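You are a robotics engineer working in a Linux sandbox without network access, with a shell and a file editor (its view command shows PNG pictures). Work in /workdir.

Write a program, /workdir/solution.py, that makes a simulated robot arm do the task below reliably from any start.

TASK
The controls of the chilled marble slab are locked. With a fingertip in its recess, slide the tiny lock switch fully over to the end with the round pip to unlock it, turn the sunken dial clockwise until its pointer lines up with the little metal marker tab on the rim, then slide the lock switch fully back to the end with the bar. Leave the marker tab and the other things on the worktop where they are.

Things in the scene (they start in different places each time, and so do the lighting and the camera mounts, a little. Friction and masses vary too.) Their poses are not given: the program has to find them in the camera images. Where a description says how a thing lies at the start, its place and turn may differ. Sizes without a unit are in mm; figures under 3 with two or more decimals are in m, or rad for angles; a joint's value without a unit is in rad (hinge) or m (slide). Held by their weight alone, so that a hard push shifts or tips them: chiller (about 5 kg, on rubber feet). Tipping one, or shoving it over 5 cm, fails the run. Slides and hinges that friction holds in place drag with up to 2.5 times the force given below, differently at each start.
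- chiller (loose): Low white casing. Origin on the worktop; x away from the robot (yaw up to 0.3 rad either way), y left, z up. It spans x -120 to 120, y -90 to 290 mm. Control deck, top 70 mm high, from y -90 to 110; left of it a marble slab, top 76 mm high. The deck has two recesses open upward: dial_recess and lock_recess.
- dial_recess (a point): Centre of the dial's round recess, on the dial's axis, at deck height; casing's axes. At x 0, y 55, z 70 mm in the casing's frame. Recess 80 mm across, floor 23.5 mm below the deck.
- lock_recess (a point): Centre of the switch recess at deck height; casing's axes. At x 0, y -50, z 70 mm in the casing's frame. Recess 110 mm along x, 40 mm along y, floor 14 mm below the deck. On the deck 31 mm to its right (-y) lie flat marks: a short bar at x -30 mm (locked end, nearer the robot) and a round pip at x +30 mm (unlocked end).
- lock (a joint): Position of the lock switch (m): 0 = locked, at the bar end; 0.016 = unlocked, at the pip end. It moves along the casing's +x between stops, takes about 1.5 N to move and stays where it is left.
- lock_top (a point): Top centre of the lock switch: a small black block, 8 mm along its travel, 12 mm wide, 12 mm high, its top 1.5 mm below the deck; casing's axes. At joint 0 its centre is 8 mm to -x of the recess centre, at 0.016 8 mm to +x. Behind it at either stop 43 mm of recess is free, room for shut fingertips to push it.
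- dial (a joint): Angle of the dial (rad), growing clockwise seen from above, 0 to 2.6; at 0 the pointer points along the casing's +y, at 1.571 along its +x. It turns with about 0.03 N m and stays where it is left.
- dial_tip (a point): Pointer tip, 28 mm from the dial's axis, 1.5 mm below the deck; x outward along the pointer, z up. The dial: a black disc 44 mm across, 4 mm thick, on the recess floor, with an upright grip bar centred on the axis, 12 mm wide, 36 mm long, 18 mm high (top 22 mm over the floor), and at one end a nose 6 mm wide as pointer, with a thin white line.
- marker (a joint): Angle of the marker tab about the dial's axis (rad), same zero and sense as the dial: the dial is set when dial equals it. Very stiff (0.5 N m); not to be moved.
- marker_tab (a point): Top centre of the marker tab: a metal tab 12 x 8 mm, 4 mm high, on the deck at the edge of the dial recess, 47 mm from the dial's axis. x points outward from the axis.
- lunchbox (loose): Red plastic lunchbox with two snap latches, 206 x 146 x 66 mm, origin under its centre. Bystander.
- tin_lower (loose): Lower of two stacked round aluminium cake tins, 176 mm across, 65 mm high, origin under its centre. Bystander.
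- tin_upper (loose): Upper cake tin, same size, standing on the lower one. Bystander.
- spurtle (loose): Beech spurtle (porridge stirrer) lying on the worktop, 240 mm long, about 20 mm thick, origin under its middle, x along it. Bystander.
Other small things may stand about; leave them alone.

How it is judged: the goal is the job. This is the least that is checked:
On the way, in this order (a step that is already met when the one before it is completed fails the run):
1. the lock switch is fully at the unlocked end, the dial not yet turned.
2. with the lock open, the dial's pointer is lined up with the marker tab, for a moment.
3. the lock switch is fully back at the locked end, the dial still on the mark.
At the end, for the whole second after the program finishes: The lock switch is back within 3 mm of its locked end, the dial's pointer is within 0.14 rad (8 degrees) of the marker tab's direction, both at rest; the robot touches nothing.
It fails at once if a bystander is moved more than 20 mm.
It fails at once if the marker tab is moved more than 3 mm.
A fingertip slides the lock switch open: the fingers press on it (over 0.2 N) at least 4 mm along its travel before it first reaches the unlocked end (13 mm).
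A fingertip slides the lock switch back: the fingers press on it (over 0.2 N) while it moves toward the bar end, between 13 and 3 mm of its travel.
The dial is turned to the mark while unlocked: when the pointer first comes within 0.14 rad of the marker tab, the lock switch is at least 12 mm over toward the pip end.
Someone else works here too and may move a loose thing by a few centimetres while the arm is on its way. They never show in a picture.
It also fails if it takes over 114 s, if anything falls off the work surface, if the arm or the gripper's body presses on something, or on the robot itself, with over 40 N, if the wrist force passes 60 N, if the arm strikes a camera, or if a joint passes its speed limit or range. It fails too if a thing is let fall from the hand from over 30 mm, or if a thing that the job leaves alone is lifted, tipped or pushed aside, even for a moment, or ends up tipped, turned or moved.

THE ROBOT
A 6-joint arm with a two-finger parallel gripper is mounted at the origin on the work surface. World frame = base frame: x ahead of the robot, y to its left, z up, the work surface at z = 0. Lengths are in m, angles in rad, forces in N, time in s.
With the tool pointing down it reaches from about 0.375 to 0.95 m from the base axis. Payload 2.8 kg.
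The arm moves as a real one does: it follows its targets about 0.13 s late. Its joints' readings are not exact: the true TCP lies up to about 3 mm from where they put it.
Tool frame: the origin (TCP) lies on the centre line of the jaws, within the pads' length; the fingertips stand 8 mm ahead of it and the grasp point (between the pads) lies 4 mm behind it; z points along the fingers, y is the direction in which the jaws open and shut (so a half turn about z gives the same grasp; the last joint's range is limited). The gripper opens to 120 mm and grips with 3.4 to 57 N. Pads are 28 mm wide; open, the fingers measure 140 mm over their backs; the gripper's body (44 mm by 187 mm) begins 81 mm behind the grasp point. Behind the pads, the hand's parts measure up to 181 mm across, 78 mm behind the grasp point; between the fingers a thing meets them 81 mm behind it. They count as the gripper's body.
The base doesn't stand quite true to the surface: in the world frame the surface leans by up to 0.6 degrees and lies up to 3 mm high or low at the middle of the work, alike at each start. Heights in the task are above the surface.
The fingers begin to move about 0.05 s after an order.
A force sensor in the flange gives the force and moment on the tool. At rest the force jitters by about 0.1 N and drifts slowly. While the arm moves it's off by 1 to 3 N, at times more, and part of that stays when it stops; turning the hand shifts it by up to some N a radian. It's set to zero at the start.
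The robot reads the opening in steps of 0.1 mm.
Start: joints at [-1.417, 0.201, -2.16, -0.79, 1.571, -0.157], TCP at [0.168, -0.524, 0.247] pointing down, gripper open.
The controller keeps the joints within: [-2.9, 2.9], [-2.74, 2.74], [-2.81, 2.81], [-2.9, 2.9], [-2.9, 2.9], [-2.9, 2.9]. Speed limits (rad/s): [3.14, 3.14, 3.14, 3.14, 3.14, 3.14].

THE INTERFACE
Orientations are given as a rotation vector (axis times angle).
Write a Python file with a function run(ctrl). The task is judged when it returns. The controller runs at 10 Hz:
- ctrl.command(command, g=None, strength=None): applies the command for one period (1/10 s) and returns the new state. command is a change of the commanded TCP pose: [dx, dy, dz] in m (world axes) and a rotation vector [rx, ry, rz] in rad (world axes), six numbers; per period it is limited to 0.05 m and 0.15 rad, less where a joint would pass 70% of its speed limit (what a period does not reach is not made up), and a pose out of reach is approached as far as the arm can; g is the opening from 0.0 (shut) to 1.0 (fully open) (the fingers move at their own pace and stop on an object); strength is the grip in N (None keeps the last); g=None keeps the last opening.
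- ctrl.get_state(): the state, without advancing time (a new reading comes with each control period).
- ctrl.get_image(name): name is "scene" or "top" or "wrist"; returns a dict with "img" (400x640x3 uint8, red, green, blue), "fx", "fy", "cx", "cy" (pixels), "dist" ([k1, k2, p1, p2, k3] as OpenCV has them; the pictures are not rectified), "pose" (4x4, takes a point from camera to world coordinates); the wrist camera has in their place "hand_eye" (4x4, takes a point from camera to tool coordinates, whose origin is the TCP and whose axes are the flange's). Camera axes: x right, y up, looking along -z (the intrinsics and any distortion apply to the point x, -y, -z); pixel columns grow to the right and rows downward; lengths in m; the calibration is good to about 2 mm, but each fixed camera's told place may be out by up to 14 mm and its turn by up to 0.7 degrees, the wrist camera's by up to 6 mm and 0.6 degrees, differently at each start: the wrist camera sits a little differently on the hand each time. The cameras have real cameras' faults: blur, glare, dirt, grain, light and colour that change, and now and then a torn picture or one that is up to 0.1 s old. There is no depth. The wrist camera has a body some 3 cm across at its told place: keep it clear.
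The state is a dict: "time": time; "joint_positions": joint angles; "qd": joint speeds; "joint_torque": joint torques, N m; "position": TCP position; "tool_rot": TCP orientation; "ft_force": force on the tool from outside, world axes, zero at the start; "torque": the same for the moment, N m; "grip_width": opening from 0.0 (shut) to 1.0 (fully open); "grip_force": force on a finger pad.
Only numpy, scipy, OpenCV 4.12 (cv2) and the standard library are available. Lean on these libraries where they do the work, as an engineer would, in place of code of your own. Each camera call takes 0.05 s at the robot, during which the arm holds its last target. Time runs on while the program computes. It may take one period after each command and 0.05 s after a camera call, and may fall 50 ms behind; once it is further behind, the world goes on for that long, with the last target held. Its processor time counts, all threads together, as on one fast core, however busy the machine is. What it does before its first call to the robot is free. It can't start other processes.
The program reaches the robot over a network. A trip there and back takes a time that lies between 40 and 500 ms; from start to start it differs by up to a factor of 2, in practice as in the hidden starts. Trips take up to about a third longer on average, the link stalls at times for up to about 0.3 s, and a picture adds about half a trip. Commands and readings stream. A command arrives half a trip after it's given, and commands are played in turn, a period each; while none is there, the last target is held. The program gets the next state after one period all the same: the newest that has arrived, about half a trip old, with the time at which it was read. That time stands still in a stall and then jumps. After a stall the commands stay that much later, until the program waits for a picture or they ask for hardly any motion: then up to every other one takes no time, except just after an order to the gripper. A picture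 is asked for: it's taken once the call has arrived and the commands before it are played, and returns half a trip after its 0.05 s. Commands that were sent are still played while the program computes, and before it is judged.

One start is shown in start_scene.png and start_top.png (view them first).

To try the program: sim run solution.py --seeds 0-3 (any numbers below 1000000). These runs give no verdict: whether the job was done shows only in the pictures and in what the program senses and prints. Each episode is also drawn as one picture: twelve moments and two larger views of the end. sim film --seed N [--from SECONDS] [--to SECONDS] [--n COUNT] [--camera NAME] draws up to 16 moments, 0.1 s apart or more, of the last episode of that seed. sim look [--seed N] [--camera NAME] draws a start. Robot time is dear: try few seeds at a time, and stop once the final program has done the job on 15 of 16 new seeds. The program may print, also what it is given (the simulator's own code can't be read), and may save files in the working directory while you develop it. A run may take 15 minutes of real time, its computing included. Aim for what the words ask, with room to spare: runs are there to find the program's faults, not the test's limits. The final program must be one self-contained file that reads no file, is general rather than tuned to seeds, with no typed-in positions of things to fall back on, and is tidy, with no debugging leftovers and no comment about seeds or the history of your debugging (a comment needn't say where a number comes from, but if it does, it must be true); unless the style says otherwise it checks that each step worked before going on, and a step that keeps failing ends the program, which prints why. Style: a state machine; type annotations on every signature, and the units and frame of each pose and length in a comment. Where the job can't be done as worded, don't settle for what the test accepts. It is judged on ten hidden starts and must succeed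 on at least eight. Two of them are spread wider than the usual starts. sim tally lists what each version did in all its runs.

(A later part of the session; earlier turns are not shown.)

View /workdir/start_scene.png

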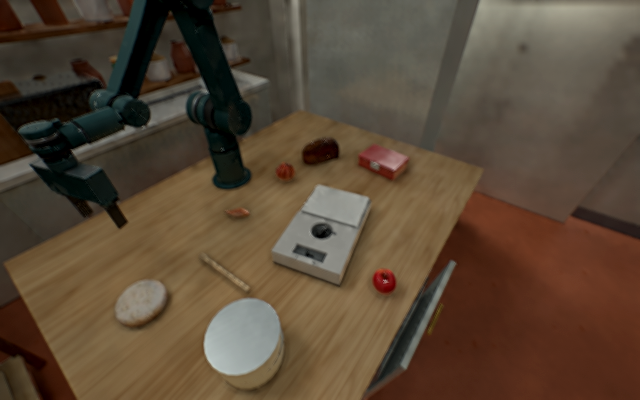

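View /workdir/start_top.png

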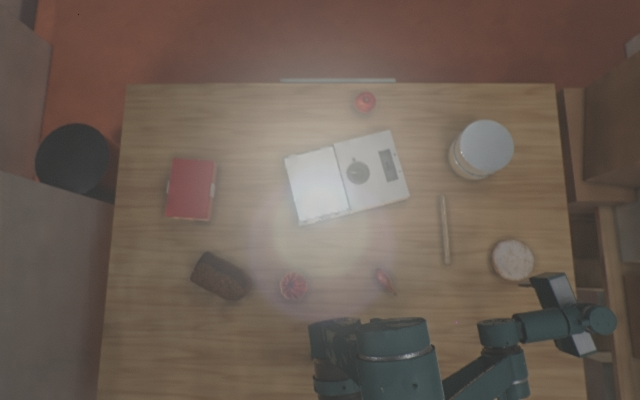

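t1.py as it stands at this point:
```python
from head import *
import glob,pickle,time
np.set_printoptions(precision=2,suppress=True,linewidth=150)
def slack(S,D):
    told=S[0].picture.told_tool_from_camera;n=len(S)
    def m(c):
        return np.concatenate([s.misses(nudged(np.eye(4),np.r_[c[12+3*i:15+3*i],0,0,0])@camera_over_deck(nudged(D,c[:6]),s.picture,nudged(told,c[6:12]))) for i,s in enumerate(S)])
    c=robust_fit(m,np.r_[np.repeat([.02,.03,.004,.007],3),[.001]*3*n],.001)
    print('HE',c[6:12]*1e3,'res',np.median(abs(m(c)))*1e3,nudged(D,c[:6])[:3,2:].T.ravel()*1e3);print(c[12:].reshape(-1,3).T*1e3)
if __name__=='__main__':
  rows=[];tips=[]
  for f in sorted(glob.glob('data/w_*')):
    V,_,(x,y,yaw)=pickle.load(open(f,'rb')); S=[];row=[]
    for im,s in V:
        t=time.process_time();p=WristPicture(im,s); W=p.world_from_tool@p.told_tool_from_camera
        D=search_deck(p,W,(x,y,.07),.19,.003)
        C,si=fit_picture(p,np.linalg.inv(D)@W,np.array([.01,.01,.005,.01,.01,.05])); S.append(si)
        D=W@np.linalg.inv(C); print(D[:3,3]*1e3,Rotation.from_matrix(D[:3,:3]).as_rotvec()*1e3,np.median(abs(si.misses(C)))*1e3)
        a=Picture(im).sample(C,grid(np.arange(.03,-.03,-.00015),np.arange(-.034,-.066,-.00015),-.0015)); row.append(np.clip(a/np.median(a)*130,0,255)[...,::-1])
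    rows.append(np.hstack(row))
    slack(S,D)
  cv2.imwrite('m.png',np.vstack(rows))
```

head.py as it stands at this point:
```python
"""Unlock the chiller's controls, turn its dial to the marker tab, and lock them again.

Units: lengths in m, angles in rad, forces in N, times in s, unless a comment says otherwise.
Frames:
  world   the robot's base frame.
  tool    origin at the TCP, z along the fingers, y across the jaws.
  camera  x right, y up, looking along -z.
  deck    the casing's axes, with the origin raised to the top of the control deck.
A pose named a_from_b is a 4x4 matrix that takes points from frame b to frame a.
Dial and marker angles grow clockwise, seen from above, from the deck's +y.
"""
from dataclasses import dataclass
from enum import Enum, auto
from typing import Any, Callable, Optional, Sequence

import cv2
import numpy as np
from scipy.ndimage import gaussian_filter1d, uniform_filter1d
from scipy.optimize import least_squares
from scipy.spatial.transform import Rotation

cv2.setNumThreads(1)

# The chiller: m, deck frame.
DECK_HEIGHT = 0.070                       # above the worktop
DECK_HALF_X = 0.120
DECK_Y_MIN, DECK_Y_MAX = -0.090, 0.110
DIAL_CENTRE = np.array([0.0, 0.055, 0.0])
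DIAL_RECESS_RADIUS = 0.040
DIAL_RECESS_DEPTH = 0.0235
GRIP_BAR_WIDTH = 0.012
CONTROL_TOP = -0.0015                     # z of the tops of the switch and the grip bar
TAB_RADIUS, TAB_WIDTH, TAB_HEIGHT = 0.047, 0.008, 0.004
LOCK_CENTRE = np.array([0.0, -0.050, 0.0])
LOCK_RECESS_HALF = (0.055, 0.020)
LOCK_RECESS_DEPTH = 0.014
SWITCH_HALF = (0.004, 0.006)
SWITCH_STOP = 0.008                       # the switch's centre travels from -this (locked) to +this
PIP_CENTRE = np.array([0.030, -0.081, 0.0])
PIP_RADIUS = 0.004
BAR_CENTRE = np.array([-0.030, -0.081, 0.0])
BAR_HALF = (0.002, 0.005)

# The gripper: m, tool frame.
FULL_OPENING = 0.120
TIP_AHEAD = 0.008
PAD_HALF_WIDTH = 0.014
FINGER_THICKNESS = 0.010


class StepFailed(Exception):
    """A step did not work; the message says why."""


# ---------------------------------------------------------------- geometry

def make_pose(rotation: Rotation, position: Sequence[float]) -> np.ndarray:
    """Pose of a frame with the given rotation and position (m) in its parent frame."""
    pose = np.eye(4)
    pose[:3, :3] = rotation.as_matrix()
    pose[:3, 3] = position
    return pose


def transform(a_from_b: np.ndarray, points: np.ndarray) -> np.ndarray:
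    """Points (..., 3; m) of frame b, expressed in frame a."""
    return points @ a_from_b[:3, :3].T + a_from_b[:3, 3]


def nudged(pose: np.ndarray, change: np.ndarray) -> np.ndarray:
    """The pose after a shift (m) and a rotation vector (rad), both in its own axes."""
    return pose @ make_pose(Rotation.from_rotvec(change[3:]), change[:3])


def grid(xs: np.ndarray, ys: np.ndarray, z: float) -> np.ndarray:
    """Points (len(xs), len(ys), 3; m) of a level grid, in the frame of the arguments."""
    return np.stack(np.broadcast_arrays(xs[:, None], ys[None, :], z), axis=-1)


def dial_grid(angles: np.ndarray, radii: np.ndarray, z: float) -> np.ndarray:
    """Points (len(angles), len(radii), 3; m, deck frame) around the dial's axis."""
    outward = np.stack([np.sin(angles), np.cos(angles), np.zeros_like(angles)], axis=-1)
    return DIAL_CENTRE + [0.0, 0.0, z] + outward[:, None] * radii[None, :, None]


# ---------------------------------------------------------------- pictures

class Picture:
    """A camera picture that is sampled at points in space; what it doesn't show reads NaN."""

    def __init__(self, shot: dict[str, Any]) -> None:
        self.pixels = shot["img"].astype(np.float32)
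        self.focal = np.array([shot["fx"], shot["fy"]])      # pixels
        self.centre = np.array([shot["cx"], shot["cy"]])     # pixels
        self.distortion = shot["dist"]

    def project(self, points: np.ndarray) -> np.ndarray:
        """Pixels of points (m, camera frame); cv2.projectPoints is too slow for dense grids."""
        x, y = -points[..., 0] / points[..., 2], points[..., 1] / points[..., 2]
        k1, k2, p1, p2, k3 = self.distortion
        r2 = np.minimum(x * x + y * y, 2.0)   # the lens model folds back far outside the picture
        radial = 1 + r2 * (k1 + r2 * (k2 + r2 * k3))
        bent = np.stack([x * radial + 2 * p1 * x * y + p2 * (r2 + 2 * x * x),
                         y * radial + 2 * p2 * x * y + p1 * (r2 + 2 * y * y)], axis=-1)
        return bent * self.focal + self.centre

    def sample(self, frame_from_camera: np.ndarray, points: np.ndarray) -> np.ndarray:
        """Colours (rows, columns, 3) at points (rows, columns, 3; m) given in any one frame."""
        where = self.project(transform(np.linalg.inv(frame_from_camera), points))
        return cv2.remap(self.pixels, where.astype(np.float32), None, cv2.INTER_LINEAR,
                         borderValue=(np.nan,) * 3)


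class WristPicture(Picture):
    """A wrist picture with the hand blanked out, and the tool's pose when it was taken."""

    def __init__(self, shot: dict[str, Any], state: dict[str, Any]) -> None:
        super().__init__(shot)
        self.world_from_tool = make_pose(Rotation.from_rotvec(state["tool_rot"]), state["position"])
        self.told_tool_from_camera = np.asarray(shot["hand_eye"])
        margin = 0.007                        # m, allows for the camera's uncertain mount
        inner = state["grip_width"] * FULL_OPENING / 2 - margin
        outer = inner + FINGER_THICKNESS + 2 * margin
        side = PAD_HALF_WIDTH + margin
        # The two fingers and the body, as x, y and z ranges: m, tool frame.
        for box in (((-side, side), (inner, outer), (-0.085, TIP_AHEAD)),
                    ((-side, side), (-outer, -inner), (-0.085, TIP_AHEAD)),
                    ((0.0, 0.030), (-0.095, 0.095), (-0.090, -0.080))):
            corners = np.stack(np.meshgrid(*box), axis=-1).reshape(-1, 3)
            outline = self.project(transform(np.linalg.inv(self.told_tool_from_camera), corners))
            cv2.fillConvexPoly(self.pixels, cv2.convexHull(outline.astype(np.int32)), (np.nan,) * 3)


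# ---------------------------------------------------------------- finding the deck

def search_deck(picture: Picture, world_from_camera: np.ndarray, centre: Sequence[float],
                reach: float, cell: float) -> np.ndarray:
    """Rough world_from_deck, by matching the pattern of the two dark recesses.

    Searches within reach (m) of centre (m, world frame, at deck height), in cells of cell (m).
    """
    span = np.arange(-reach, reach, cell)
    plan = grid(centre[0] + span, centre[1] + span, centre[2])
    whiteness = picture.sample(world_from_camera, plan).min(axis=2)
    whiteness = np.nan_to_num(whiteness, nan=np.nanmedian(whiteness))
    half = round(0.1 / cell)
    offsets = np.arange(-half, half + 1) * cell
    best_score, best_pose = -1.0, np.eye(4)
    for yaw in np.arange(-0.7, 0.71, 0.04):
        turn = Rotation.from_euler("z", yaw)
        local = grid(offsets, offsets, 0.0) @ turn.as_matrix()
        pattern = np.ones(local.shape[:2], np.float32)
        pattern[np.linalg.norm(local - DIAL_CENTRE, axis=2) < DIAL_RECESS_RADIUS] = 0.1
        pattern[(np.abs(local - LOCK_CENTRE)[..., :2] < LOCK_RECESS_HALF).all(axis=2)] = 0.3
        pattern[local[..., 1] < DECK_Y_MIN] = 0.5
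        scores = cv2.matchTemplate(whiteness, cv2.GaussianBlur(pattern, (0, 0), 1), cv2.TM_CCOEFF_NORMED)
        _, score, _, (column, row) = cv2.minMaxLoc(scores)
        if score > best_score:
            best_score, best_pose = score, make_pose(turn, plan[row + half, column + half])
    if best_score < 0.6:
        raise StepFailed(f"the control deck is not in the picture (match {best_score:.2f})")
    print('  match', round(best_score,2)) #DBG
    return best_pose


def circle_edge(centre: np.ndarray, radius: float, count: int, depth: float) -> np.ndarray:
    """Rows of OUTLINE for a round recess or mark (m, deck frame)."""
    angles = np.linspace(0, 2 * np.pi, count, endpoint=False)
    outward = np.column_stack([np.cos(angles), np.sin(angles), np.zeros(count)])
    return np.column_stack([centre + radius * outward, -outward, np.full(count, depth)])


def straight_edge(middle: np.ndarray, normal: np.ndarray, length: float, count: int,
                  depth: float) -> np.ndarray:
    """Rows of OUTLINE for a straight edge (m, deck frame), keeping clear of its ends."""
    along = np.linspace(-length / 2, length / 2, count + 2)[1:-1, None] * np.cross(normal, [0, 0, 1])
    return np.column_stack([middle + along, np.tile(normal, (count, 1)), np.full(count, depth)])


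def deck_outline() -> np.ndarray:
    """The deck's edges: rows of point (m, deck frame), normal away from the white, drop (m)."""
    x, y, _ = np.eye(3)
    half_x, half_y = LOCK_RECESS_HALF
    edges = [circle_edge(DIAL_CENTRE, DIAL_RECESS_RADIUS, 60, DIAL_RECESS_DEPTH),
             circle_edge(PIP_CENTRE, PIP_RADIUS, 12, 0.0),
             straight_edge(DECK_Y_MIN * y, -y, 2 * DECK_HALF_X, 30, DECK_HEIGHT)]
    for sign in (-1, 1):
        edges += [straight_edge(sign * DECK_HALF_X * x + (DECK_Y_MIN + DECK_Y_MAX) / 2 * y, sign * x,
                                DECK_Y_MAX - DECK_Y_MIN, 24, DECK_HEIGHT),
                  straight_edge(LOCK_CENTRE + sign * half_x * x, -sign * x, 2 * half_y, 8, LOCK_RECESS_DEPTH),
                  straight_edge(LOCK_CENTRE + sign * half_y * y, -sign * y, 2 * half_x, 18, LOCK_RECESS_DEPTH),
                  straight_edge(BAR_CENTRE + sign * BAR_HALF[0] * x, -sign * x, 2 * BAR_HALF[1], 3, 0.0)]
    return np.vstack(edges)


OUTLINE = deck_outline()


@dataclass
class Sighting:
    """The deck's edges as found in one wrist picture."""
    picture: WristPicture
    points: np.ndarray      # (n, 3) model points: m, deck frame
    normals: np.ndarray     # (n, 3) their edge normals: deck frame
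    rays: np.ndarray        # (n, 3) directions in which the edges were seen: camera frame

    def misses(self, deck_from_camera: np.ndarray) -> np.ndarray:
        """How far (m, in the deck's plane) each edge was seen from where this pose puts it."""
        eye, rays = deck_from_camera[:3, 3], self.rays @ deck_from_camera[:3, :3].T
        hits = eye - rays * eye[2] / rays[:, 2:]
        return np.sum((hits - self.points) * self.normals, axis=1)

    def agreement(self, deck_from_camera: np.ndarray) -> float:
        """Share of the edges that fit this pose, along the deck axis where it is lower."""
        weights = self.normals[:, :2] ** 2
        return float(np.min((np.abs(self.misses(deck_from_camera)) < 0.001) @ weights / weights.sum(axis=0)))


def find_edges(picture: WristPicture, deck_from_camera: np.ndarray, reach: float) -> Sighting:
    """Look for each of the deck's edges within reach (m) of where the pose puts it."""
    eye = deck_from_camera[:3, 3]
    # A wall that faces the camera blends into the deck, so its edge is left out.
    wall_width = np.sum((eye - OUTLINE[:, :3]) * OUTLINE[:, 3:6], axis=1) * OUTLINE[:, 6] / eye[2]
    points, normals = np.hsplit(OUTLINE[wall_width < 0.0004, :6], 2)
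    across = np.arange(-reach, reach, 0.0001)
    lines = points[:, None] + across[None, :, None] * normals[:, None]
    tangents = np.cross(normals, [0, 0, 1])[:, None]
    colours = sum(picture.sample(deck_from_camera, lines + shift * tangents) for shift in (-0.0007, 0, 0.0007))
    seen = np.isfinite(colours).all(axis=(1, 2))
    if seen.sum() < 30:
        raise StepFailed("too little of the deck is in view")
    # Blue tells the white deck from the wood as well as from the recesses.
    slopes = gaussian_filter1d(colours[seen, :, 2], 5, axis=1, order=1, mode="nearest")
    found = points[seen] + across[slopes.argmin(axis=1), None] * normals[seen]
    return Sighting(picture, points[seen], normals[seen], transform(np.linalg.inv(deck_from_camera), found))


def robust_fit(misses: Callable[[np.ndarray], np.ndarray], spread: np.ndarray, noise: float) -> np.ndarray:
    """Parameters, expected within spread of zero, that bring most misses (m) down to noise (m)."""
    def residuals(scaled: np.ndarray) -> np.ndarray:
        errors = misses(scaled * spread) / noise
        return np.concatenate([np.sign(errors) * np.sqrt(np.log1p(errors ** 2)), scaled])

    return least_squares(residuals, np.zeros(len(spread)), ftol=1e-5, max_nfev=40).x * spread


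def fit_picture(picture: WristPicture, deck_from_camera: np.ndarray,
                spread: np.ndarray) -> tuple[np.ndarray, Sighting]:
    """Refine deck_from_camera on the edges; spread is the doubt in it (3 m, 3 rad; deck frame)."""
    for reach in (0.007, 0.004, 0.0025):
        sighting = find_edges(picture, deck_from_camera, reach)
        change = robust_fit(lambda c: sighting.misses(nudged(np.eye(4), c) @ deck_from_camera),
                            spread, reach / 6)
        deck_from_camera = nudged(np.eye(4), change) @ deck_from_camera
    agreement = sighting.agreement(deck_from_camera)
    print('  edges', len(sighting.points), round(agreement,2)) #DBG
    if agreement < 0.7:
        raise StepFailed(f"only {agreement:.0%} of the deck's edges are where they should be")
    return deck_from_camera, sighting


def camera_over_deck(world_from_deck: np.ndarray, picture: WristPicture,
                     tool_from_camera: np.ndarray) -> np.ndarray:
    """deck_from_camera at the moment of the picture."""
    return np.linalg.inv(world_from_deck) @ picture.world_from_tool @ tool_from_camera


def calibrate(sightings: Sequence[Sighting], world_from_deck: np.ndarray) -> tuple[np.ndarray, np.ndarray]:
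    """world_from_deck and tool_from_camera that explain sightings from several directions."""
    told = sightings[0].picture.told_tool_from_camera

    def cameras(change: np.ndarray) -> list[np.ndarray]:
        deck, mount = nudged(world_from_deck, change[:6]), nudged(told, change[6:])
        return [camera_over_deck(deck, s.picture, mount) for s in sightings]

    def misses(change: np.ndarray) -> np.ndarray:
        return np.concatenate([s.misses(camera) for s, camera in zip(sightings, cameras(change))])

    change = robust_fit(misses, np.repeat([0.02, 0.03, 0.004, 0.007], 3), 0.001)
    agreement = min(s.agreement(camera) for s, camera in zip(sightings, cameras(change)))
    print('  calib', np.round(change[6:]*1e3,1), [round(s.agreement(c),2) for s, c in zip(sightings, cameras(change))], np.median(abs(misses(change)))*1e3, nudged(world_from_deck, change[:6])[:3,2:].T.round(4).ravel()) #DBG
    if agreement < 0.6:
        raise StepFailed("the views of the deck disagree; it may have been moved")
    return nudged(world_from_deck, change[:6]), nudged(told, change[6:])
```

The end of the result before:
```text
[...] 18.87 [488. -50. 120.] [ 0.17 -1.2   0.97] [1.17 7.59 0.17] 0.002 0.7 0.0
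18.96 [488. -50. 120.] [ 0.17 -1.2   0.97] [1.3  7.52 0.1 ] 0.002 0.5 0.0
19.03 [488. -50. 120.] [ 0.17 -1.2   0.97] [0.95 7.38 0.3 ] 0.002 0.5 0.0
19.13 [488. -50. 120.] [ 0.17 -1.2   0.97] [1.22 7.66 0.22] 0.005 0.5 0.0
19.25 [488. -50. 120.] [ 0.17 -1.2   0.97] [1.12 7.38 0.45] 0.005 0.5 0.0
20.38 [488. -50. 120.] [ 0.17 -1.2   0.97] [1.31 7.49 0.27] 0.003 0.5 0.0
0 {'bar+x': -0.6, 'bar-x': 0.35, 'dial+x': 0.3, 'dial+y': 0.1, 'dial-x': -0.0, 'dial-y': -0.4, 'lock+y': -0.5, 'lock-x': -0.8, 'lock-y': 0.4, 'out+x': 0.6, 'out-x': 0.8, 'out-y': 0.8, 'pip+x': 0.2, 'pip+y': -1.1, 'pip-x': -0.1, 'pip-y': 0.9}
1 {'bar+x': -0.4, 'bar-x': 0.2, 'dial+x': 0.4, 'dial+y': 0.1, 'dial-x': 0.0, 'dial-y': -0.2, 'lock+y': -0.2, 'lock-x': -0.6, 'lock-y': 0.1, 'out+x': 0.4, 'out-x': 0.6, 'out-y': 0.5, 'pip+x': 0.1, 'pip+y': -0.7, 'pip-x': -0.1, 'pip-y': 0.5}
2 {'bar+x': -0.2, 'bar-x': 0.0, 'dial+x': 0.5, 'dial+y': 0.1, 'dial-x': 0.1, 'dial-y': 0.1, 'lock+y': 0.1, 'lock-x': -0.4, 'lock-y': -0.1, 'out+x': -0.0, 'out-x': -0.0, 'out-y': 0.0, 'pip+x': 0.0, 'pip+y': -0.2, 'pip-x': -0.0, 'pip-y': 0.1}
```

```bash
cd /workdir; cat > t3.py <<'E'
from head import *
import glob,pickle
for f in sorted(glob.glob('data/w_*'))+sorted(glob.glob('data/s_*')):
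    d=pickle.load(open(f,'rb')); im=d[0][0][0] if 'w_' in f else d['wrist']
    a=im['img'].astype('f4'); hp=lambda x:cv2.GaussianBlur(x,(0,0),1)-cv2.GaussianBlur(x,(0,0),2)
    g=hp(a[...,1]);b=hp(a[...,2]);ss=np.arange(.99,1.01,.0005)
    sc=[(cv2.warpAffine(b,cv2.getRotationMatrix2D((319.5,199.5),0,s),(640,400),flags=cv2.INTER_LANCZOS4)*g)[10:-10,10:-10].sum() for s in ss]
    print(round(ss[np.argmax(sc)],4),a.mean().round(),end='; ')
E
python3 t3.py
```

```text
1.0045 23.0; 1.0055 112.0; 1.0055 136.0; 1.0055 91.0; 1.0055 113.0; 1.0055 84.0; 1.005 102.0; 1.0055 100.0; 1.0055 102.0; 1.0045 118.0; 1.0055 114.0; 1.0055 94.0; 1.0055 58.0; 1.0055 63.0; 1.004 16.0; 1.005 135.0; 1.0055 113.0; 1.0045 21.0; 1.0035 17.0;
```

```bash
cd /workdir; python3 - <<'E'
s=open('head.py').read()
s=s.replace('''        margin = 0.007  ''','''        # The lens draws blue a little smaller than green.
        enlarge = cv2.getRotationMatrix2D(tuple(self.centre), 0.0, 1.0055)
        self.pixels[..., 2] = cv2.warpAffine(self.pixels[..., 2], enlarge, self.pixels.shape[1::-1])
        margin = 0.007  ''')
a=s.index('def calibrate')
s=s[:a]+'''def calibrate(sightings: Sequence[Sighting], world_from_deck: np.ndarray) -> tuple[np.ndarray, np.ndarray]:
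    """world_from_deck and tool_from_camera that explain sightings from several directions."""
    told = sightings[0].picture.told_tool_from_camera

    # The unknowns: the deck's pose, the camera's mount, and the arm's play (a shift) in each view.
    def cameras(change: np.ndarray) -> list[np.ndarray]:
        deck, mount = nudged(world_from_deck, change[:6]), nudged(told, change[6:12])
        return [make_pose(Rotation.identity(), play) @ camera_over_deck(deck, s.picture, mount)
                for s, play in zip(sightings, change[12:].reshape(-1, 3))]

    def misses(change: np.ndarray) -> np.ndarray:
        return np.concatenate([s.misses(camera) for s, camera in zip(sightings, cameras(change))])

    change = robust_fit(misses, np.repeat([0.02, 0.03, 0.004, 0.005] + [0.0004] * len(sightings), 3), 0.001)
    agreement = min(s.agreement(camera) for s, camera in zip(sightings, cameras(change)))
    print('  calib', np.round(change[6:]*1e3,1), agreement, nudged(world_from_deck, change[:6])[:3,2:].T.round(4).ravel()) #DBG
    if agreement < 0.6 or np.abs(change[12:]).max() > 0.002:
        raise StepFailed("the views of the deck disagree; it may have been moved")
    return nudged(world_from_deck, change[:6]), nudged(told, change[6:12])


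# ---------------------------------------------------------------- reading the controls

def read_pointer(picture: WristPicture, deck_from_camera: np.ndarray) -> float:
    """Dial angle (rad): the direction of the thin white line."""
    angles = np.arange(-0.4, 3.0, 0.005)
    grey = picture.sample(deck_from_camera, dial_grid(angles, np.linspace(0.012, 0.025, 20), CONTROL_TOP))
    grey = grey.mean(axis=2)
    ridge = grey - np.maximum(np.roll(grey, 22, axis=0), np.roll(grey, -22, axis=0))
    strength = gaussian_filter1d(np.nan_to_num(np.median(ridge, axis=1)), 4) / np.nanmedian(grey)
    print('  pointer', angles[strength.argmax()].round(3), strength.max().round(2), strength[abs(angles-angles[strength.argmax()])>.2].max().round(2)) #DBG
    if not strength.max() > 0.08:
        raise StepFailed("the dial's pointer can't be seen")
    return float(angles[strength.argmax()])


def read_marker(picture: WristPicture, deck_from_camera: np.ndarray) -> float:
    """Marker angle (rad): the middle of two opposite edges on the rim, a tab's width apart."""
    step = 0.005
    angles = np.arange(-0.3, 2.9, step)
    radii = TAB_RADIUS + np.linspace(-0.003, 0.003, 12)
    grey = picture.sample(deck_from_camera, dial_grid(angles, radii, TAB_HEIGHT / 2)).mean(axis=(1, 2))
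    slope = np.nan_to_num(gaussian_filter1d(grey / np.nanmedian(grey), 4, order=1, mode="nearest")) / step
    half = round(TAB_WIDTH / TAB_RADIUS / step / 2)
    strength = np.sqrt(np.maximum(-np.roll(slope, half) * np.roll(slope, -half), 0))
    rival = strength[np.abs(angles - angles[strength.argmax()]) > 0.25].max()
    print('  marker', angles[strength.argmax()].round(3), strength.max().round(2), rival.round(2)) #DBG
    if strength.max() < max(1.0, 1.5 * rival):
        raise StepFailed("the marker tab can't be seen")
    return float(angles[strength.argmax()])


def read_switch(picture: WristPicture, deck_from_camera: np.ndarray) -> float:
    """x (m, deck frame) of the lock switch's centre: midway between the two light ribs on it."""
    step, rib_offset = 0.0001, 0.002
    xs = np.arange(-0.016, 0.016, step)
    ys = LOCK_CENTRE[1] + np.linspace(-0.005, 0.005, 20)
    grey = picture.sample(deck_from_camera, grid(xs, ys, CONTROL_TOP)).mean(axis=(1, 2))
    grey = gaussian_filter1d(grey / np.nanmedian(grey), 3)
    gap = round(rib_offset / step)
    rib = np.nan_to_num(grey[gap:-gap] - np.maximum(grey[:-2 * gap], grey[2 * gap:]))
    strength = np.minimum(rib[:-2 * gap], rib[2 * gap:])
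    print('  switch', xs[2 * gap + strength.argmax()].round(4), strength.max().round(2), strength[abs(np.arange(len(strength))-strength.argmax())>20].max().round(2)) #DBG
    if strength.max() < 0.02:
        raise StepFailed("the lock switch can't be seen")
    return float(xs[2 * gap + strength.argmax()])


'''
open('head.py','w').write(s)
E
cat > t1.py <<'E'
from head import *
import glob,pickle,time
np.set_printoptions(precision=4,suppress=True,linewidth=190)
for f in sorted(glob.glob('data/w_*')):
    V,_,(x,y,yaw)=pickle.load(open(f,'rb')); S=[];row=[]
    for im,s in V:
        t=time.process_time();p=WristPicture(im,s); W=p.world_from_tool@p.told_tool_from_camera
        D=search_deck(p,W,(x,y,.07),.19,.003)
        C,si=fit_picture(p,np.linalg.inv(D)@W,np.array([.01,.01,.005,.01,.01,.05])); S.append(si)
        D=W@np.linalg.inv(C); print(D[:3,3]*1e3)
        for r in read_pointer,read_marker,read_switch:
            try:r(p,C)
            except StepFailed as e:print(e)
    calibrate(S,D);calibrate(S[1:4],D);calibrate(S[2:4],D)
E
python3 t1.py 2>&1| grep -v -e match -e edges
```

```text
/workdir/head.py:329: RuntimeWarning: All-NaN slice encountered
  grey = gaussian_filter1d(grey / np.nanmedian(grey), 3)
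[492.7758 -66.9506  67.9653]
  pointer 0.4 5.2 0.04
  marker 1.635 10.63 0.95
  switch -0.0074 1.03 0.04
[492.5255 -66.8408  67.6324]
  pointer 0.395 7.49 -0.02
  marker 1.635 10.71 0.47
  switch -0.0075 1.05 -0.0
[495.7995 -75.9004  69.1692]
  pointer 0.41 6.77 0.06
  marker 1.635 10.36 0.57
  switch -0.012 0.0 0.0
the lock switch can't be seen
[499.46   -65.6085  67.3184]
  pointer 0.41 6.53 0.06
  marker 1.63 9.1 0.99
  switch -0.0069 0.78 -0.01
[494.2981 -68.4543  67.3913]
  pointer 0.375 7.36 -0.02
  marker 1.635 11.29 0.12
  switch -0.012 0.0 0.0
the lock switch can't be seen
[493.8513 -67.1915  67.3494]
  pointer 0.365 8.58 0.0
  marker 1.635 11.03 0.17
  switch -0.0075 1.13 0.02
  calib [ 3.   2.8  0.5  4.6 -1.9 -0.  -0.1 -0.5  0.2  0.4 -0.8  0.3  0.   0.8 -0.7  0.7 -0.   0.5 -0.5  0.8 -0.4 -0.5 -0.3  0.1] 0.9366648052532701 [ 0.006  -0.0011  1.      0.498  -0.0701  0.0677]
  calib [ 3.7  3.6  0.8  3.   0.3  0.6 -0.2 -0.7  0.2 -0.2  0.5 -0.5  0.5  0.2  0.3] 0.9833764510049354 [ 0.0075 -0.0115  0.9999  0.4977 -0.0704  0.0679]
  calib [ 2.8  3.8  1.   2.6 -1.2  0.1  0.   0.  -0.3 -0.  -0.   0.3] 0.9833764510049354 [ 0.007  -0.0145  0.9999  0.4976 -0.0709  0.0681]
[ 561.8666 -187.7514   66.3451]
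  pointer 0.56 1.49 0.02
  marker 1.385 6.71 0.38
  switch -0.0071 0.25 -0.01
[ 561.5797 -187.5289   65.5057]
  pointer 0.545 1.58 -0.0
  marker 1.385 6.1 0.1
  switch -0.0071 0.14 -0.01
[ 567.6327 -193.9894   66.5037]
  pointer 0.58 0.91 -0.0
  marker 1.39 4.88 0.44
  switch -0.0071 0.3 -0.0
[ 566.6231 -181.9836   65.6967]
  pointer -0.4 0.0 0.0
the dial's pointer can't be seen
  marker 1.375 4.72 0.12
  switch -0.007 0.29 -0.02
[ 561.9395 -187.6161   65.2297]
  pointer -0.4 0.0 0.0
the dial's pointer can't be seen
  marker 1.38 6.38 0.36
  switch -0.0071 0.12 -0.02
[ 562.5823 -187.8402   66.2763]
  pointer 0.55 1.57 0.0
  marker 1.38 5.84 0.26
  switch -0.0072 0.15 -0.02
  calib [-0.8  4.5  1.2  2.7  3.5  1.  -0.2 -0.2 -0.1  0.3 -0.2  0.1 -0.2  0.5 -0.4  0.5  0.1  0.2  0.1 -0.2  0.3 -0.5 -0.  -0.1] 0.975823515243086 [ 0.0105 -0.0035  0.9999  0.5675 -0.1876  0.0659]
  calib [-0.6  4.9  1.3  2.3  4.2  1.2 -0.1 -0.4  0.1 -0.2  0.3 -0.3  0.2  0.2  0.2] 1.0 [ 0.0088 -0.007   0.9999  0.5673 -0.1878  0.0659]
  calib [-1.6  5.1  1.4  1.9  1.9  0.5 -0.   0.  -0.1  0.  -0.   0.1] 1.0 [ 0.0105 -0.0114  0.9999  0.5673 -0.1881  0.066 ]
[ 606.6277 -124.478    68.9455]
  pointer 0.655 1.42 0.04
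  marker 1.545 7.28 0.67
  switch -0.0066 0.3 0.0
[ 606.6813 -124.7248   68.5243]
  pointer 0.65 1.59 0.01
  marker 1.545 8.12 0.44
  switch -0.0066 0.27 0.01
[ 610.6855 -129.7069   68.9072]
  pointer 0.675 1.06 0.0
  marker 1.55 6.33 0.23
  switch -0.0066 0.3 -0.01
[ 611.0203 -121.6163   69.1278]
  pointer 2.355 0.0 0.0
the dial's pointer can't be seen
  marker 1.54 4.52 0.11
  switch -0.0069 0.34 -0.01
[ 606.843  -124.7598   68.0331]
  pointer 1.84 0.0 0.0
the dial's pointer can't be seen
  marker 1.54 7.84 0.33
  switch -0.0067 0.19 -0.02
[ 607.5549 -125.3612   69.0294]
  pointer 0.65 1.49 0.0
  marker 1.545 7.55 0.24
  switch -0.0066 0.12 -0.02
  calib [-0.9  2.8  0.7  3.9 -0.9 -0.2  0.  -0.1 -0.1  0.2 -0.1  0.1 -0.2  0.2 -0.1  0.2  0.2 -0.1  0.2 -0.3  0.4 -0.5  0.2 -0.1] 0.9999999999999999 [ 0.0066 -0.0076  0.9999  0.6108 -0.1254  0.0686]
  calib [-0.8  3.3  0.9  2.4 -0.2 -0.   0.1 -0.2  0.1 -0.2  0.1 -0.   0.1  0.1 -0.1] 0.9999999999999999 [ 0.0056 -0.0077  1.      0.6107 -0.1255  0.0687]
  calib [-1.1  3.3  0.9  2.  -0.8 -0.2 -0.   0.   0.1  0.  -0.  -0.1] 0.9999999999999999 [ 0.0059 -0.0071  1.      0.6107 -0.1256  0.0688]
```

```bash
cd /workdir; cat > tail.py <<'E'
# ---------------------------------------------------------------- the arm

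class Arm:
    """Straight-line motion of the TCP. Every pose is a world_from_tool (m)."""

    PERIOD = 0.1

    def __init__(self, ctrl: Any) -> None:
        self.ctrl = ctrl
        self.state = ctrl.get_state()
        self.target = self.pose()
        self.force_zero = np.zeros(3)         # N, world frame

    def pose(self) -> np.ndarray:
        """The pose as last read, which lags the target by the network's delay."""
        return make_pose(Rotation.from_rotvec(self.state["tool_rot"]), self.state["position"])

    def force(self) -> np.ndarray:
        """Force on the tool (N, world frame) since the last tare."""
        return self.state["ft_force"] - self.force_zero

    def step(self, pose: np.ndarray) -> None:
        """Command a nearby pose for one period."""
        turn = Rotation.from_matrix(pose[:3, :3] @ self.target[:3, :3].T).as_rotvec()
        self.state = self.ctrl.command(np.concatenate([pose[:3, 3] - self.target[:3, 3], turn]))
        self.target = pose
        LOG.append((pose, self.state)) #DBG

    def hold(self, duration: float) -> None:
        for _ in range(round(duration / self.PERIOD)):
            self.step(self.target)

    def catch_up(self) -> None:
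        """Hold until the readings show the effect of everything commanded so far."""
        until = self.state["time"] + 0.9
        while self.state["time"] < until:
            self.step(self.target)

    def set_jaws(self, opening: float, strength: float) -> None:
        """Order an opening (m) and a grip (N)."""
        self.state = self.ctrl.command(np.zeros(6), opening / FULL_OPENING, strength)

    def move(self, goal: np.ndarray, speed: float, turn_rate: float = 0.9,
             stop: Optional[Callable[[], bool]] = None) -> bool:
        """Go to goal at a mean speed (m/s) and turn rate (rad/s); True if stop() cut it short.

        Free moves ease in and out; guarded ones run at an even pace.
        """
        start, shift = self.target[:3, 3], goal[:3, 3] - self.target[:3, 3]
        rotation = Rotation.from_matrix(self.target[:3, :3])
        turn = (Rotation.from_matrix(goal[:3, :3]) * rotation.inv()).as_rotvec()
        duration = max(np.linalg.norm(shift) / speed, np.linalg.norm(turn) / turn_rate, 0.2)
        for share in np.linspace(0, 1, int(np.ceil(duration / self.PERIOD)) + 1)[1:]:
            if stop is None:
                share = share * share * (3 - 2 * share)
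            self.step(make_pose(Rotation.from_rotvec(share * turn) * rotation, start + share * shift))
            if stop is not None and stop():
                return True
        return False

    def tare(self) -> None:
        """Zero the force; the arm must be at rest and touch nothing."""
        readings = []
        for _ in range(3):
            self.step(self.target)
            readings.append(self.state["ft_force"])
        self.force_zero = np.mean(readings, axis=0)

    def photograph(self) -> WristPicture:
        """Come to rest in free air and take a wrist picture."""
        self.hold(0.4)
        for _ in range(3):
            shot = self.ctrl.get_image("wrist")
            self.step(self.target)
            if np.abs(self.state["qd"]).max() < 0.02:
                # Commands are relative, so this is the moment to shed any offset they have gathered.
                print('  sync', (self.pose()-self.target)[:3,3]*1e3) #DBG
                self.target = self.pose()
                PICS.append((shot, self.state)) #DBG
                return WristPicture(shot, self.state)
        raise StepFailed("the arm does not come to rest")


# ---------------------------------------------------------------- the job

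class State(Enum):
    FIND = auto()       # find the chiller with a fixed camera
    SURVEY = auto()     # measure the deck's pose and the wrist camera's mount
    INSPECT = auto()    # read the controls: checks the last step and picks the next
    UNLOCK = auto()
    TURN = auto()
    LOCK = auto()
    DONE = auto()


MAX_FAILURES = 3                # of one step, before the program gives up
SWITCH_TOLERANCE = 0.0015       # m, from a stop
DIAL_TOLERANCE = 0.06           # rad, from the marker
HOVER = 0.015                   # m, fingertips above the deck before they enter a recess
CLEAR = 0.040                   # m, fingertips above the deck while the controls are read
# Doubt in the deck's pose (3 m, 3 rad; deck frame) before and after the survey.
ROUGH = np.array([0.01, 0.01, 0.005, 0.01, 0.01, 0.05])
LEVELLED = np.array([0.01, 0.01, 0.0005, 0.001, 0.001, 0.05])


class Job:
    """The state machine. Each state's method returns the next state or raises StepFailed."""

    def __init__(self, ctrl: Any) -> None:
        self.ctrl = ctrl
        self.arm = Arm(ctrl)
        self.world_from_deck = np.eye(4)      # m; set by FIND, refined by every wrist picture
        self.tool_from_camera = np.eye(4)     # m; set by SURVEY
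        self.depth_known = False              # whether the deck's height has been felt
        self.pointer = self.marker = 0.0      # rad; set by INSPECT
        self.last_action: Optional[State] = None
        self.failures = dict.fromkeys(State, 0)

    def run(self) -> None:
        steps = {State.FIND: self.find, State.SURVEY: self.survey, State.INSPECT: self.inspect,
                 State.UNLOCK: self.unlock, State.TURN: self.turn, State.LOCK: self.lock}
        state = State.FIND
        while state is not State.DONE:
            try:
                state = steps[state]()
            except StepFailed as failure:
                print(f"{state.name} failed: {failure}")
                self.failures[state] += 1
                self.rise(CLEAR)
                if self.failures[state] >= MAX_FAILURES:
                    print(f"Giving up: {state.name} keeps failing.")
                    return
                state = State.FIND if state in (State.FIND, State.SURVEY) else State.INSPECT
        print("Done: the dial is on the marker and the controls are locked.")

    # States

    def find(self) -> State:
        shot = self.ctrl.get_image("scene" if self.failures[State.FIND] % 2 else "top")
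        self.world_from_deck = search_deck(Picture(shot), shot["pose"], (0.6, 0.0, DECK_HEIGHT), 0.6, 0.004)
        return State.SURVEY

    def survey(self) -> State:
        sightings = []
        for yaw, height in ((-1.5, 0.15), (1.5, 0.11), (0.0, 0.08)):
            back = -0.02 * np.array([np.cos(yaw), np.sin(yaw)])
            self.arm.move(self.tips_at((*back, height), yaw), 0.25)
            picture = self.arm.photograph()
            self.tool_from_camera = picture.told_tool_from_camera
            world_from_camera = picture.world_from_tool @ self.tool_from_camera
            self.world_from_deck = search_deck(picture, world_from_camera, self.world_from_deck[:3, 3], 0.2, 0.003)
            sightings.append(fit_picture(picture, np.linalg.inv(self.world_from_deck) @ world_from_camera, ROUGH)[1])
        self.world_from_deck, self.tool_from_camera = calibrate(sightings, self.world_from_deck)
        return State.INSPECT

    def inspect(self) -> State:
        self.arm.set_jaws(0.0, 20.0)
        self.arm.move(self.tips_at((-0.045, -0.010, CLEAR), 0.0), 0.1)
        picture, deck_from_camera = self.look()
        self.pointer = read_pointer(picture, deck_from_camera)
        self.marker = read_marker(picture, deck_from_camera)
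        switch = read_switch(picture, deck_from_camera)
        print(f"{self.arm.state['time']:5.1f} s: switch {(switch + SWITCH_STOP) * 1000:.1f} mm, "
              f"dial {self.pointer:.3f} rad, marker {self.marker:.3f} rad")
        if abs(self.pointer - self.marker) > DIAL_TOLERANCE:
            action = State.TURN if switch > SWITCH_STOP - SWITCH_TOLERANCE else State.UNLOCK
        else:
            action = State.DONE if switch < -SWITCH_STOP + SWITCH_TOLERANCE else State.LOCK
        if action is self.last_action: return State.DONE
        self.last_action = action
        return action

    def unlock(self) -> State:
        self.slide_switch(+1)
        return State.INSPECT

    def lock(self) -> State:
        self.slide_switch(-1)
        return State.INSPECT

    def turn(self) -> State:
        arm = self.arm
        x, y = DIAL_CENTRE[:2]
        z = -0.013
        start, end = np.pi / 2 - self.pointer, np.pi / 2 - self.marker
        arm.set_jaws(0.028, 8.0)
        self.enter((x, y, z), start)
        arm.set_jaws(0.0, 8.0)
        arm.catch_up()
        arm.catch_up()
        arm.move(self.tips_at((x, y, z), end), 0.02, 0.4)
        arm.catch_up()
        arm.set_jaws(0.028, 8.0)
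        arm.catch_up()
        self.rise(HOVER)
        return State.INSPECT

    # Helpers

    def tips_at(self, point: Sequence[float], yaw: float) -> np.ndarray:
        """world_from_tool with the fingers straight down on the deck.

        The tips are at point (m, deck frame) and the tool's x is yaw (rad) left of the deck's.
        """
        return self.world_from_deck @ make_pose(Rotation.from_euler("xz", [np.pi, yaw]),
                                                np.add(point, [0.0, 0.0, TIP_AHEAD]))

    def tips(self) -> np.ndarray:
        """Where the fingertips were last read to be (m, deck frame)."""
        return transform(np.linalg.inv(self.world_from_deck) @ self.arm.pose(), np.array([0, 0, TIP_AHEAD]))

    def force(self) -> np.ndarray:
        """Force on the tool (N, deck frame)."""
        return self.arm.force() @ self.world_from_deck[:3, :3]

    def look(self) -> tuple[WristPicture, np.ndarray]:
        """Take a wrist picture and update the deck's pose; returns it with its deck_from_camera."""
        picture = self.arm.photograph()
        expected = camera_over_deck(self.world_from_deck, picture, self.tool_from_camera)
        deck_from_camera, _ = fit_picture(picture, expected, LEVELLED)
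        shift = expected @ np.linalg.inv(deck_from_camera)
        print('  shift', shift[:3,3]*1e3, shift[1,0]) #DBG
        self.world_from_deck = nudged(self.world_from_deck, np.array([*shift[:2, 3], 0, 0, 0, np.arcsin(shift[1, 0])]))
        DECKS.append((len(LOG), self.world_from_deck, self.tool_from_camera)) #DBG
        return picture, deck_from_camera

    def rise(self, height: float) -> None:
        """Lift the fingertips straight up to at least height (m) above the deck."""
        goal = self.arm.target.copy()
        goal[2, 3] = max(goal[2, 3], self.world_from_deck[2, 3] + height + TIP_AHEAD)
        self.arm.move(goal, 0.04)

    def enter(self, point: Sequence[float], yaw: float) -> None:
        """Lower the fingertips into a recess to point (m, deck frame), after a last look from above it."""
        above = (point[0], point[1], HOVER)
        self.arm.move(self.tips_at(above, yaw), 0.08)
        self.look()
        self.arm.move(self.tips_at((point[0], point[1], 0.008), yaw), 0.02)
        self.arm.tare()
        if self.arm.move(self.tips_at(point, yaw), 0.008, stop=lambda: self.force()[2] > 4.0):
            raise StepFailed("the fingers met something on their way into the recess")

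    def feel_floor(self, x: float, y: float) -> None:
        """Touch the lock recess's floor at x, y (m, deck frame) and correct the deck's height by it."""
        if not self.arm.move(self.tips_at((x, y, -LOCK_RECESS_DEPTH - 0.008), 0.0), 0.002,
                             stop=lambda: self.force()[2] > 2.0):
            raise StepFailed("the fingers did not find the floor of the lock recess")
        error = self.tips()[2] + LOCK_RECESS_DEPTH
        print('  floor error', error*1e3) #DBG
        self.world_from_deck = self.world_from_deck @ make_pose(Rotation.identity(), (0, 0, error))
        self.tool_from_camera = make_pose(Rotation.identity(), (0, 0, -error)) @ self.tool_from_camera
        self.depth_known = True
        DECKS.append((len(LOG), self.world_from_deck, self.tool_from_camera)) #DBG

    def slide_switch(self, direction: int) -> None:
        """Push the switch with shut fingertips to its stop at the deck's +x (1) or -x (-1)."""
        standoff = SWITCH_HALF[0] + PAD_HALF_WIDTH
        start = -direction * (SWITCH_STOP + standoff + 0.006)
        end = direction * (SWITCH_STOP - standoff)
        y, z = LOCK_CENTRE[1], -0.010
        self.enter((start, y, z if self.depth_known else -0.007), 0.0)
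        if not self.depth_known:
            self.feel_floor(start, y)
            self.arm.move(self.tips_at((start, y, z), 0.0), 0.03)
        blocked = lambda: -direction * self.force()[0] > 7.0
        if not self.arm.move(self.tips_at((end - direction * 0.002, y, z), 0.0), 0.008, stop=blocked):
            self.arm.move(self.tips_at((end + direction * 0.004, y, z), 0.0), 0.0015, stop=blocked)
        self.arm.move(self.tips_at((end - direction * 0.005, y, z), 0.0), 0.02)
        self.rise(HOVER)


LOG=[];PICS=[];DECKS=[] #DBG
def run(ctrl: Any) -> None:
    np.set_printoptions(precision=4,suppress=True,linewidth=190) #DBG
    Job(ctrl).run()
    import pickle; n=f"/workdir/data/r_{int(DECKS[0][1][0,3]*1000)}_{int(DECKS[0][1][1,3]*1000)}.pk"; print(n); pickle.dump((LOG,PICS,DECKS),open(n,'wb')) #DBG
E
cat > show.py <<'E'
import pickle,sys,numpy as np
np.set_printoptions(precision=1,suppress=True,linewidth=190,floatmode='fixed')
L,P,D=pickle.load(open(sys.argv[1],'rb'))
for i,(T,s) in enumerate(L):
    d=[x for x in D if x[0]<=i]
    if not d or not float(sys.argv[2])<s['time']<float(sys.argv[3]): continue
    W=np.linalg.inv(d[-1][1]); p=(W@np.r_[s['position'],1])[:3]*1e3-[0,0,8]
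    if p[2]<2 and i%int(sys.argv[4])==0: print('%.2f'%s['time'],(W@T)[:3,3]*1e3-[0,0,8],p,W[:3,:3]@s['ft_force'],'%.3f %.1f %.1f'%(s['torque'][2],s['grip_width']*120,s['grip_force']))
E
cat head.py tail.py > dev.py; sim run dev.py --seeds 0
```

```text
seed 0: ran (28.92 s)
  peaks (forces smoothed over 0.04 s; joint_speed as a share of its limit): {'wrist_N': 20.07, 'joint_speed': 0.43}
  printed:
      match 0.95
      sync [ 0.1665 -1.2229  1.0897]
      match 0.89
      edges 104 1.0
      sync [ 0.0359 -0.0089 -0.0399]
      match 0.84
      edges 92 1.0
      sync [0.0142 0.0711 0.032 ]
      match 0.89
      edges 81 1.0
      calib [-1.   2.6  0.8  2.5 -3.1 -1.3  0.1  0.1 -0.  -0.1  0.1 -0.1 -0.  -0.2  0.1] 1.0 [ 0.0115  0.0018  0.9999  0.6104 -0.1252  0.0687]
      sync [-0.1617  0.0562 -0.0395]
      edges 71 1.0
      shift [-0.1554 -0.6007 -0.5552] -0.000499344048711881
      pointer 0.645 1.38 0.03
      marker 1.545 7.41 0.29
      switch -0.0069 0.36 -0.01
     13.6 s: switch 1.1 mm, dial 0.645 rad, marker 1.545 rad
      sync [0.2022 0.0158 0.1087]
      edges 61 1.0
      shift [ 0.8999 -0.1106  0.2254] -0.0006930067595275982
      floor error -2.3932985271083296
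      sync [-0.0498 -0.3042 -0.0417]
      edges 69 1.0
      shift [-0.1619  0.2171 -0.1968] 0.00037624928045809885
      pointer 0.645 1.38 0.03
      marker 1.54 7.48 0.27
      switch 0.0036 0.28 -0.02
     27.2 s: switch 11.6 mm, dial 0.645 rad, marker 1.540 rad
    Done: the dial is on the marker and the controls are locked.
    /workdir/data/r_610_-125.pk
seed 0 drawn, picture: /workdir/pics/film_20_0.png
1 run
```

```bash
cd /workdir; python3 show.py data/r_610_-125.pk 0 30 1
```

```text
17.55 [-32.0 -50.0  -3.1] [-32.2 -50.4   1.2] [-6.2 -4.6 -1.1] 0.054 0.5 0.0
17.62 [-32.0 -50.0  -3.8] [-32.2 -50.4   0.7] [-6.5 -4.5 -1.3] 0.043 0.5 0.0
17.69 [-32.0 -50.0  -4.6] [-32.1 -50.4   0.1] [-7.0 -4.1 -1.1] 0.059 0.5 0.0
17.84 [-32.0 -50.0  -5.4] [-31.8 -50.5  -0.8] [-7.0 -3.1 -0.3] 0.057 0.5 0.0
17.93 [-32.0 -50.0  -6.2] [-31.8 -50.5  -1.6] [-6.2 -3.3  0.0] 0.055 0.5 0.0
18.04 [-32.0 -50.0  -7.0] [-31.9 -50.4  -2.5] [-5.5 -3.4  0.4] 0.043 0.5 0.0
18.12 [-32.0 -50.0  -7.2] [-31.9 -50.4  -3.1] [-5.7 -3.2  0.2] 0.045 0.5 0.0
18.22 [-32.0 -50.0  -7.4] [-31.9 -50.4  -3.9] [-6.3 -4.2 -0.3] 0.047 0.5 0.0
18.34 [-32.0 -50.0  -7.6] [-32.0 -50.4  -4.9] [-5.7 -4.7 -0.3] 0.045 0.5 0.0
18.38 [-32.0 -50.0  -7.8] [-32.0 -50.4  -5.2] [-6.0 -4.1  0.2] 0.039 0.5 0.0
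18.55 [-32.0 -50.0  -8.0] [-32.1 -50.4  -6.6] [-6.0 -3.8  0.7] 0.046 0.5 0.0
18.64 [-32.0 -50.0  -8.2] [-32.3 -50.4  -7.2] [-6.4 -3.9  0.1] 0.054 0.5 0.0
18.74 [-32.0 -50.0  -8.4] [-32.2 -50.4  -7.4] [-6.4 -4.0 -0.0] 0.057 0.5 0.0
18.82 [-32.0 -50.0  -8.6] [-32.2 -50.4  -7.6] [-6.3 -3.7 -0.2] 0.055 0.5 0.0
18.89 [-32.0 -50.0  -8.8] [-32.2 -50.4  -7.7] [-5.8 -3.9 -0.0] 0.055 0.5 0.0
18.99 [-32.0 -50.0  -9.0] [-32.2 -50.4  -7.9] [-5.8 -4.3 -0.3] 0.042 0.5 0.0
19.15 [-32.0 -50.0  -9.2] [-32.1 -50.4  -8.2] [-5.6 -4.0 -0.3] 0.044 0.5 0.0
19.24 [-32.0 -50.0  -9.4] [-31.6 -50.4  -8.1] [-6.4 -3.3 -0.0] 0.054 0.5 0.0
19.32 [-32.0 -50.0  -9.6] [-31.8 -50.4  -8.3] [-6.5 -3.6 -0.7] 0.055 0.5 0.0
19.45 [-32.0 -50.0  -9.8] [-31.8 -50.4  -8.6] [-6.5 -3.7 -0.4] 0.051 0.5 0.0
19.55 [-32.0 -50.0 -10.0] [-31.8 -50.4  -8.8] [-6.1 -3.4 -0.5] 0.051 0.5 0.0
19.62 [-32.0 -50.0 -10.2] [-31.8 -50.4  -8.9] [-5.9 -3.1 -0.1] 0.034 0.5 0.0
19.66 [-32.0 -50.0 -10.4] [-31.8 -50.4  -9.0] [-6.4 -2.9  0.0] 0.049 0.5 0.0
19.85 [-32.0 -50.0 -10.6] [-31.8 -50.4  -9.4] [-6.2 -3.5 -0.0] 0.047 0.5 0.0
19.92 [-32.0 -50.0 -10.8] [-31.9 -50.4  -9.6] [-6.0 -3.5  0.2] 0.046 0.5 0.0
20.03 [-32.0 -50.0 -11.0] [-31.8 -50.2  -9.8] [-6.0 -3.3  0.4] 0.044 0.5 0.0
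20.14 [-32.0 -50.0 -11.2] [-31.9 -50.2 -10.1] [-6.2 -3.3  0.4] 0.053 0.5 0.0
20.24 [-32.0 -50.0 -11.4] [-31.9 -50.2 -10.3] [-6.2 -3.3  0.3] 0.053 0.5 0.0
20.35 [-32.0 -50.0 -11.6] [-31.9 -50.2 -10.5] [-6.1 -3.6  0.2] 0.040 0.5 0.0
20.43 [-32.0 -50.0 -11.8] [-31.9 -50.2 -10.6] [-5.7 -3.8 -0.2] 0.058 0.5 0.0
20.49 [-32.0 -50.0 -12.0] [-31.9 -50.2 -10.8] [-5.7 -3.7 -0.2] 0.039 0.5 0.0
20.59 [-32.0 -50.0 -12.2] [-32.0 -50.2 -11.0] [-5.2 -3.4 -0.1] 0.038 0.5 0.0
20.67 [-32.0 -50.0 -12.4] [-32.0 -50.2 -11.2] [-5.3 -3.3 -0.3] 0.042 0.5 0.0
20.85 [-32.0 -50.0 -12.6] [-32.0 -50.2 -11.5] [-5.7 -3.7  0.4] 0.054 0.5 0.0
20.93 [-32.0 -50.0 -12.8] [-32.0 -50.2 -11.7] [-6.1 -3.6 -0.3] 0.035 0.5 0.0
20.99 [-32.0 -50.0 -13.0] [-32.0 -50.2 -11.8] [-5.9 -3.6  0.1] 0.037 0.5 0.0
21.09 [-32.0 -50.0 -13.2] [-32.1 -50.2 -12.0] [-5.7 -3.7  0.1] 0.046 0.5 0.0
21.23 [-32.0 -50.0 -13.4] [-32.1 -50.2 -12.3] [-5.8 -3.5  0.4] 0.049 0.5 0.0
21.32 [-32.0 -50.0 -13.6] [-32.1 -50.2 -12.5] [-6.2 -3.4  0.2] 0.048 0.5 0.0
21.45 [-32.0 -50.0 -13.8] [-32.1 -50.2 -12.8] [-6.2 -3.1  0.3] 0.051 0.5 0.0
21.55 [-32.0 -50.0 -14.0] [-32.2 -50.2 -13.0] [-6.6 -2.9  0.0] 0.046 0.5 0.0
21.62 [-32.0 -50.0 -14.2] [-32.2 -50.2 -13.1] [-6.2 -3.1 -0.2] 0.047 0.5 0.0
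21.68 [-32.0 -50.0 -14.4] [-32.2 -50.2 -13.2] [-6.1 -3.2 -0.5] 0.050 0.5 0.0
21.83 [-32.0 -50.0 -14.6] [-32.2 -50.2 -13.6] [-6.0 -2.7  0.0] 0.044 0.5 0.0
21.95 [-32.0 -50.0 -14.8] [-32.2 -50.2 -13.8] [-6.2 -3.2  0.0] 0.046 0.5 0.0
22.00 [-32.0 -50.0 -15.0] [-32.3 -50.2 -13.9] [-6.4 -3.1  0.3] 0.051 0.5 0.0
22.10 [-32.0 -50.0 -15.2] [-32.3 -50.2 -14.1] [-6.3 -3.3  0.4] 0.039 0.5 0.0
22.15 [-32.0 -50.0 -15.4] [-32.3 -50.2 -14.2] [-6.4 -3.1 -0.1] 0.049 0.5 0.0
22.34 [-32.0 -50.0 -15.6] [-32.3 -50.1 -14.7] [-6.1 -3.0 -0.1] 0.050 0.5 0.0
22.44 [-32.0 -50.0 -15.8] [-32.4 -50.1 -14.9] [-6.1 -2.9 -0.0] 0.036 0.5 0.0
22.51 [-32.0 -50.0 -16.0] [-32.2 -50.1 -15.0] [-6.4 -2.8  0.0] 0.051 0.5 0.0
22.61 [-32.0 -50.0 -16.2] [-31.7 -50.2 -14.8] [-6.4 -3.7 -0.0] 0.042 0.5 0.0
22.74 [-32.0 -50.0 -16.4] [-31.9 -50.2 -15.3] [-5.8 -3.8 -0.5] 0.037 0.5 0.0
22.82 [-32.0 -50.0 -16.6] [-31.8 -50.2 -15.5] [-5.7 -3.0 -0.7] 0.048 0.5 0.0
22.94 [-32.0 -50.0 -16.8] [-31.9 -50.2 -15.7] [-6.0 -3.2 -0.2] 0.042 0.5 0.0
23.05 [-32.0 -50.0 -17.0] [-31.9 -50.2 -16.0] [-6.1 -4.1  0.2] 0.040 0.5 0.0
23.13 [-32.0 -50.0 -17.2] [-31.9 -50.2 -16.1] [-5.7 -4.0  0.0] 0.047 0.5 0.0
23.23 [-32.0 -50.0 -17.4] [-31.9 -50.2 -16.4] [-6.4 -3.8  0.4] 0.052 0.5 0.3
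23.29 [-32.0 -50.0 -17.6] [-31.9 -50.2 -16.4] [-7.5 -3.5  1.7] 0.061 0.5 0.9
23.41 [-32.0 -50.0 -17.8] [-31.9 -50.2 -16.4] [-8.9 -3.6  3.6] 0.068 0.5 1.8
23.53 [-32.0 -50.0 -12.7] [-31.9 -50.2 -14.0] [-11.1  -3.2   6.8] 0.067 0.5 3.4
23.65 [-32.0 -50.0 -10.0] [-31.9 -50.2 -14.1] [-13.0  -3.8   9.5] 0.078 0.5 4.8
23.75 [-31.2 -50.0 -10.0] [-31.9 -50.2 -14.1] [-15.0  -3.4  11.5] 0.096 0.5 5.8
23.81 [-30.6 -50.0 -10.0] [-31.8 -50.2 -14.1] [-16.3  -3.3  13.8] 0.104 0.5 6.9
23.93 [-29.2 -50.0 -10.0] [-31.8 -50.2 -14.1] [-17.9  -3.2  15.8] 0.110 0.5 8.1
23.99 [-27.0 -50.0 -10.0] [-31.8 -50.2 -14.1] [-18.1  -3.2  15.9] 0.103 0.5 8.1
24.06 [-24.4 -50.0 -10.0] [-31.8 -50.2 -14.1] [-16.7  -3.4  13.4] 0.110 0.5 7.0
24.06 [-21.8 -50.0 -10.0] [-31.8 -50.2 -14.1] [-16.7  -3.4  13.4] 0.110 0.5 7.0
24.33 [-19.2 -50.0 -10.0] [-31.7 -50.3 -12.6] [-5.7 -4.6  0.4] 0.051 0.5 0.0
24.43 [-17.0 -50.0 -10.0] [-30.0 -50.5 -11.3] [-6.2 -4.4  0.3] 0.039 0.5 0.0
24.50 [-15.6 -50.0 -10.0] [-29.4 -50.6 -10.8] [-7.0 -4.0 -0.5] 0.054 0.5 0.0
24.64 [-15.0 -50.0 -10.0] [-28.6 -50.0 -10.5] [-7.3 -3.3 -0.3] 0.051 0.5 0.0
24.74 [-15.0 -50.0  -8.6] [-25.8 -50.0  -9.2] [-7.6 -4.4 -0.5] 0.061 0.5 0.0
24.84 [-15.1 -50.0  -5.1] [-23.9 -50.1  -8.7] [-9.0 -3.5 -1.0] 0.050 0.5 1.5
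24.95 [-15.1 -50.0  -0.3] [-21.5 -50.1  -8.3] [-9.7 -3.8 -3.8] 0.052 0.5 1.5
25.05 [-15.2 -50.1   4.9] [-18.3 -50.1  -8.3] [-9.4 -3.7 -2.4] 0.061 0.5 1.5
25.15 [-15.2 -50.1   9.7] [-15.8 -50.1  -8.4] [-9.4 -3.2 -0.6] 0.060 0.5 1.5
25.24 [-15.2 -50.1  13.2] [-14.4 -50.1  -8.4] [-9.4 -3.9  1.4] 0.062 0.5 1.5
25.32 [-15.3 -50.1  14.6] [-14.1 -50.1  -8.4] [-9.4 -3.3  1.8] 0.067 0.5 1.3
25.49 [-17.5 -47.2  16.5] [-16.3 -49.9  -9.8] [-6.2 -3.3 -0.6] 0.051 0.5 0.0
25.58 [-23.0 -39.7  21.2] [-15.1 -50.2  -4.6] [-4.3 -3.6 -1.1] 0.031 0.5 0.0
```

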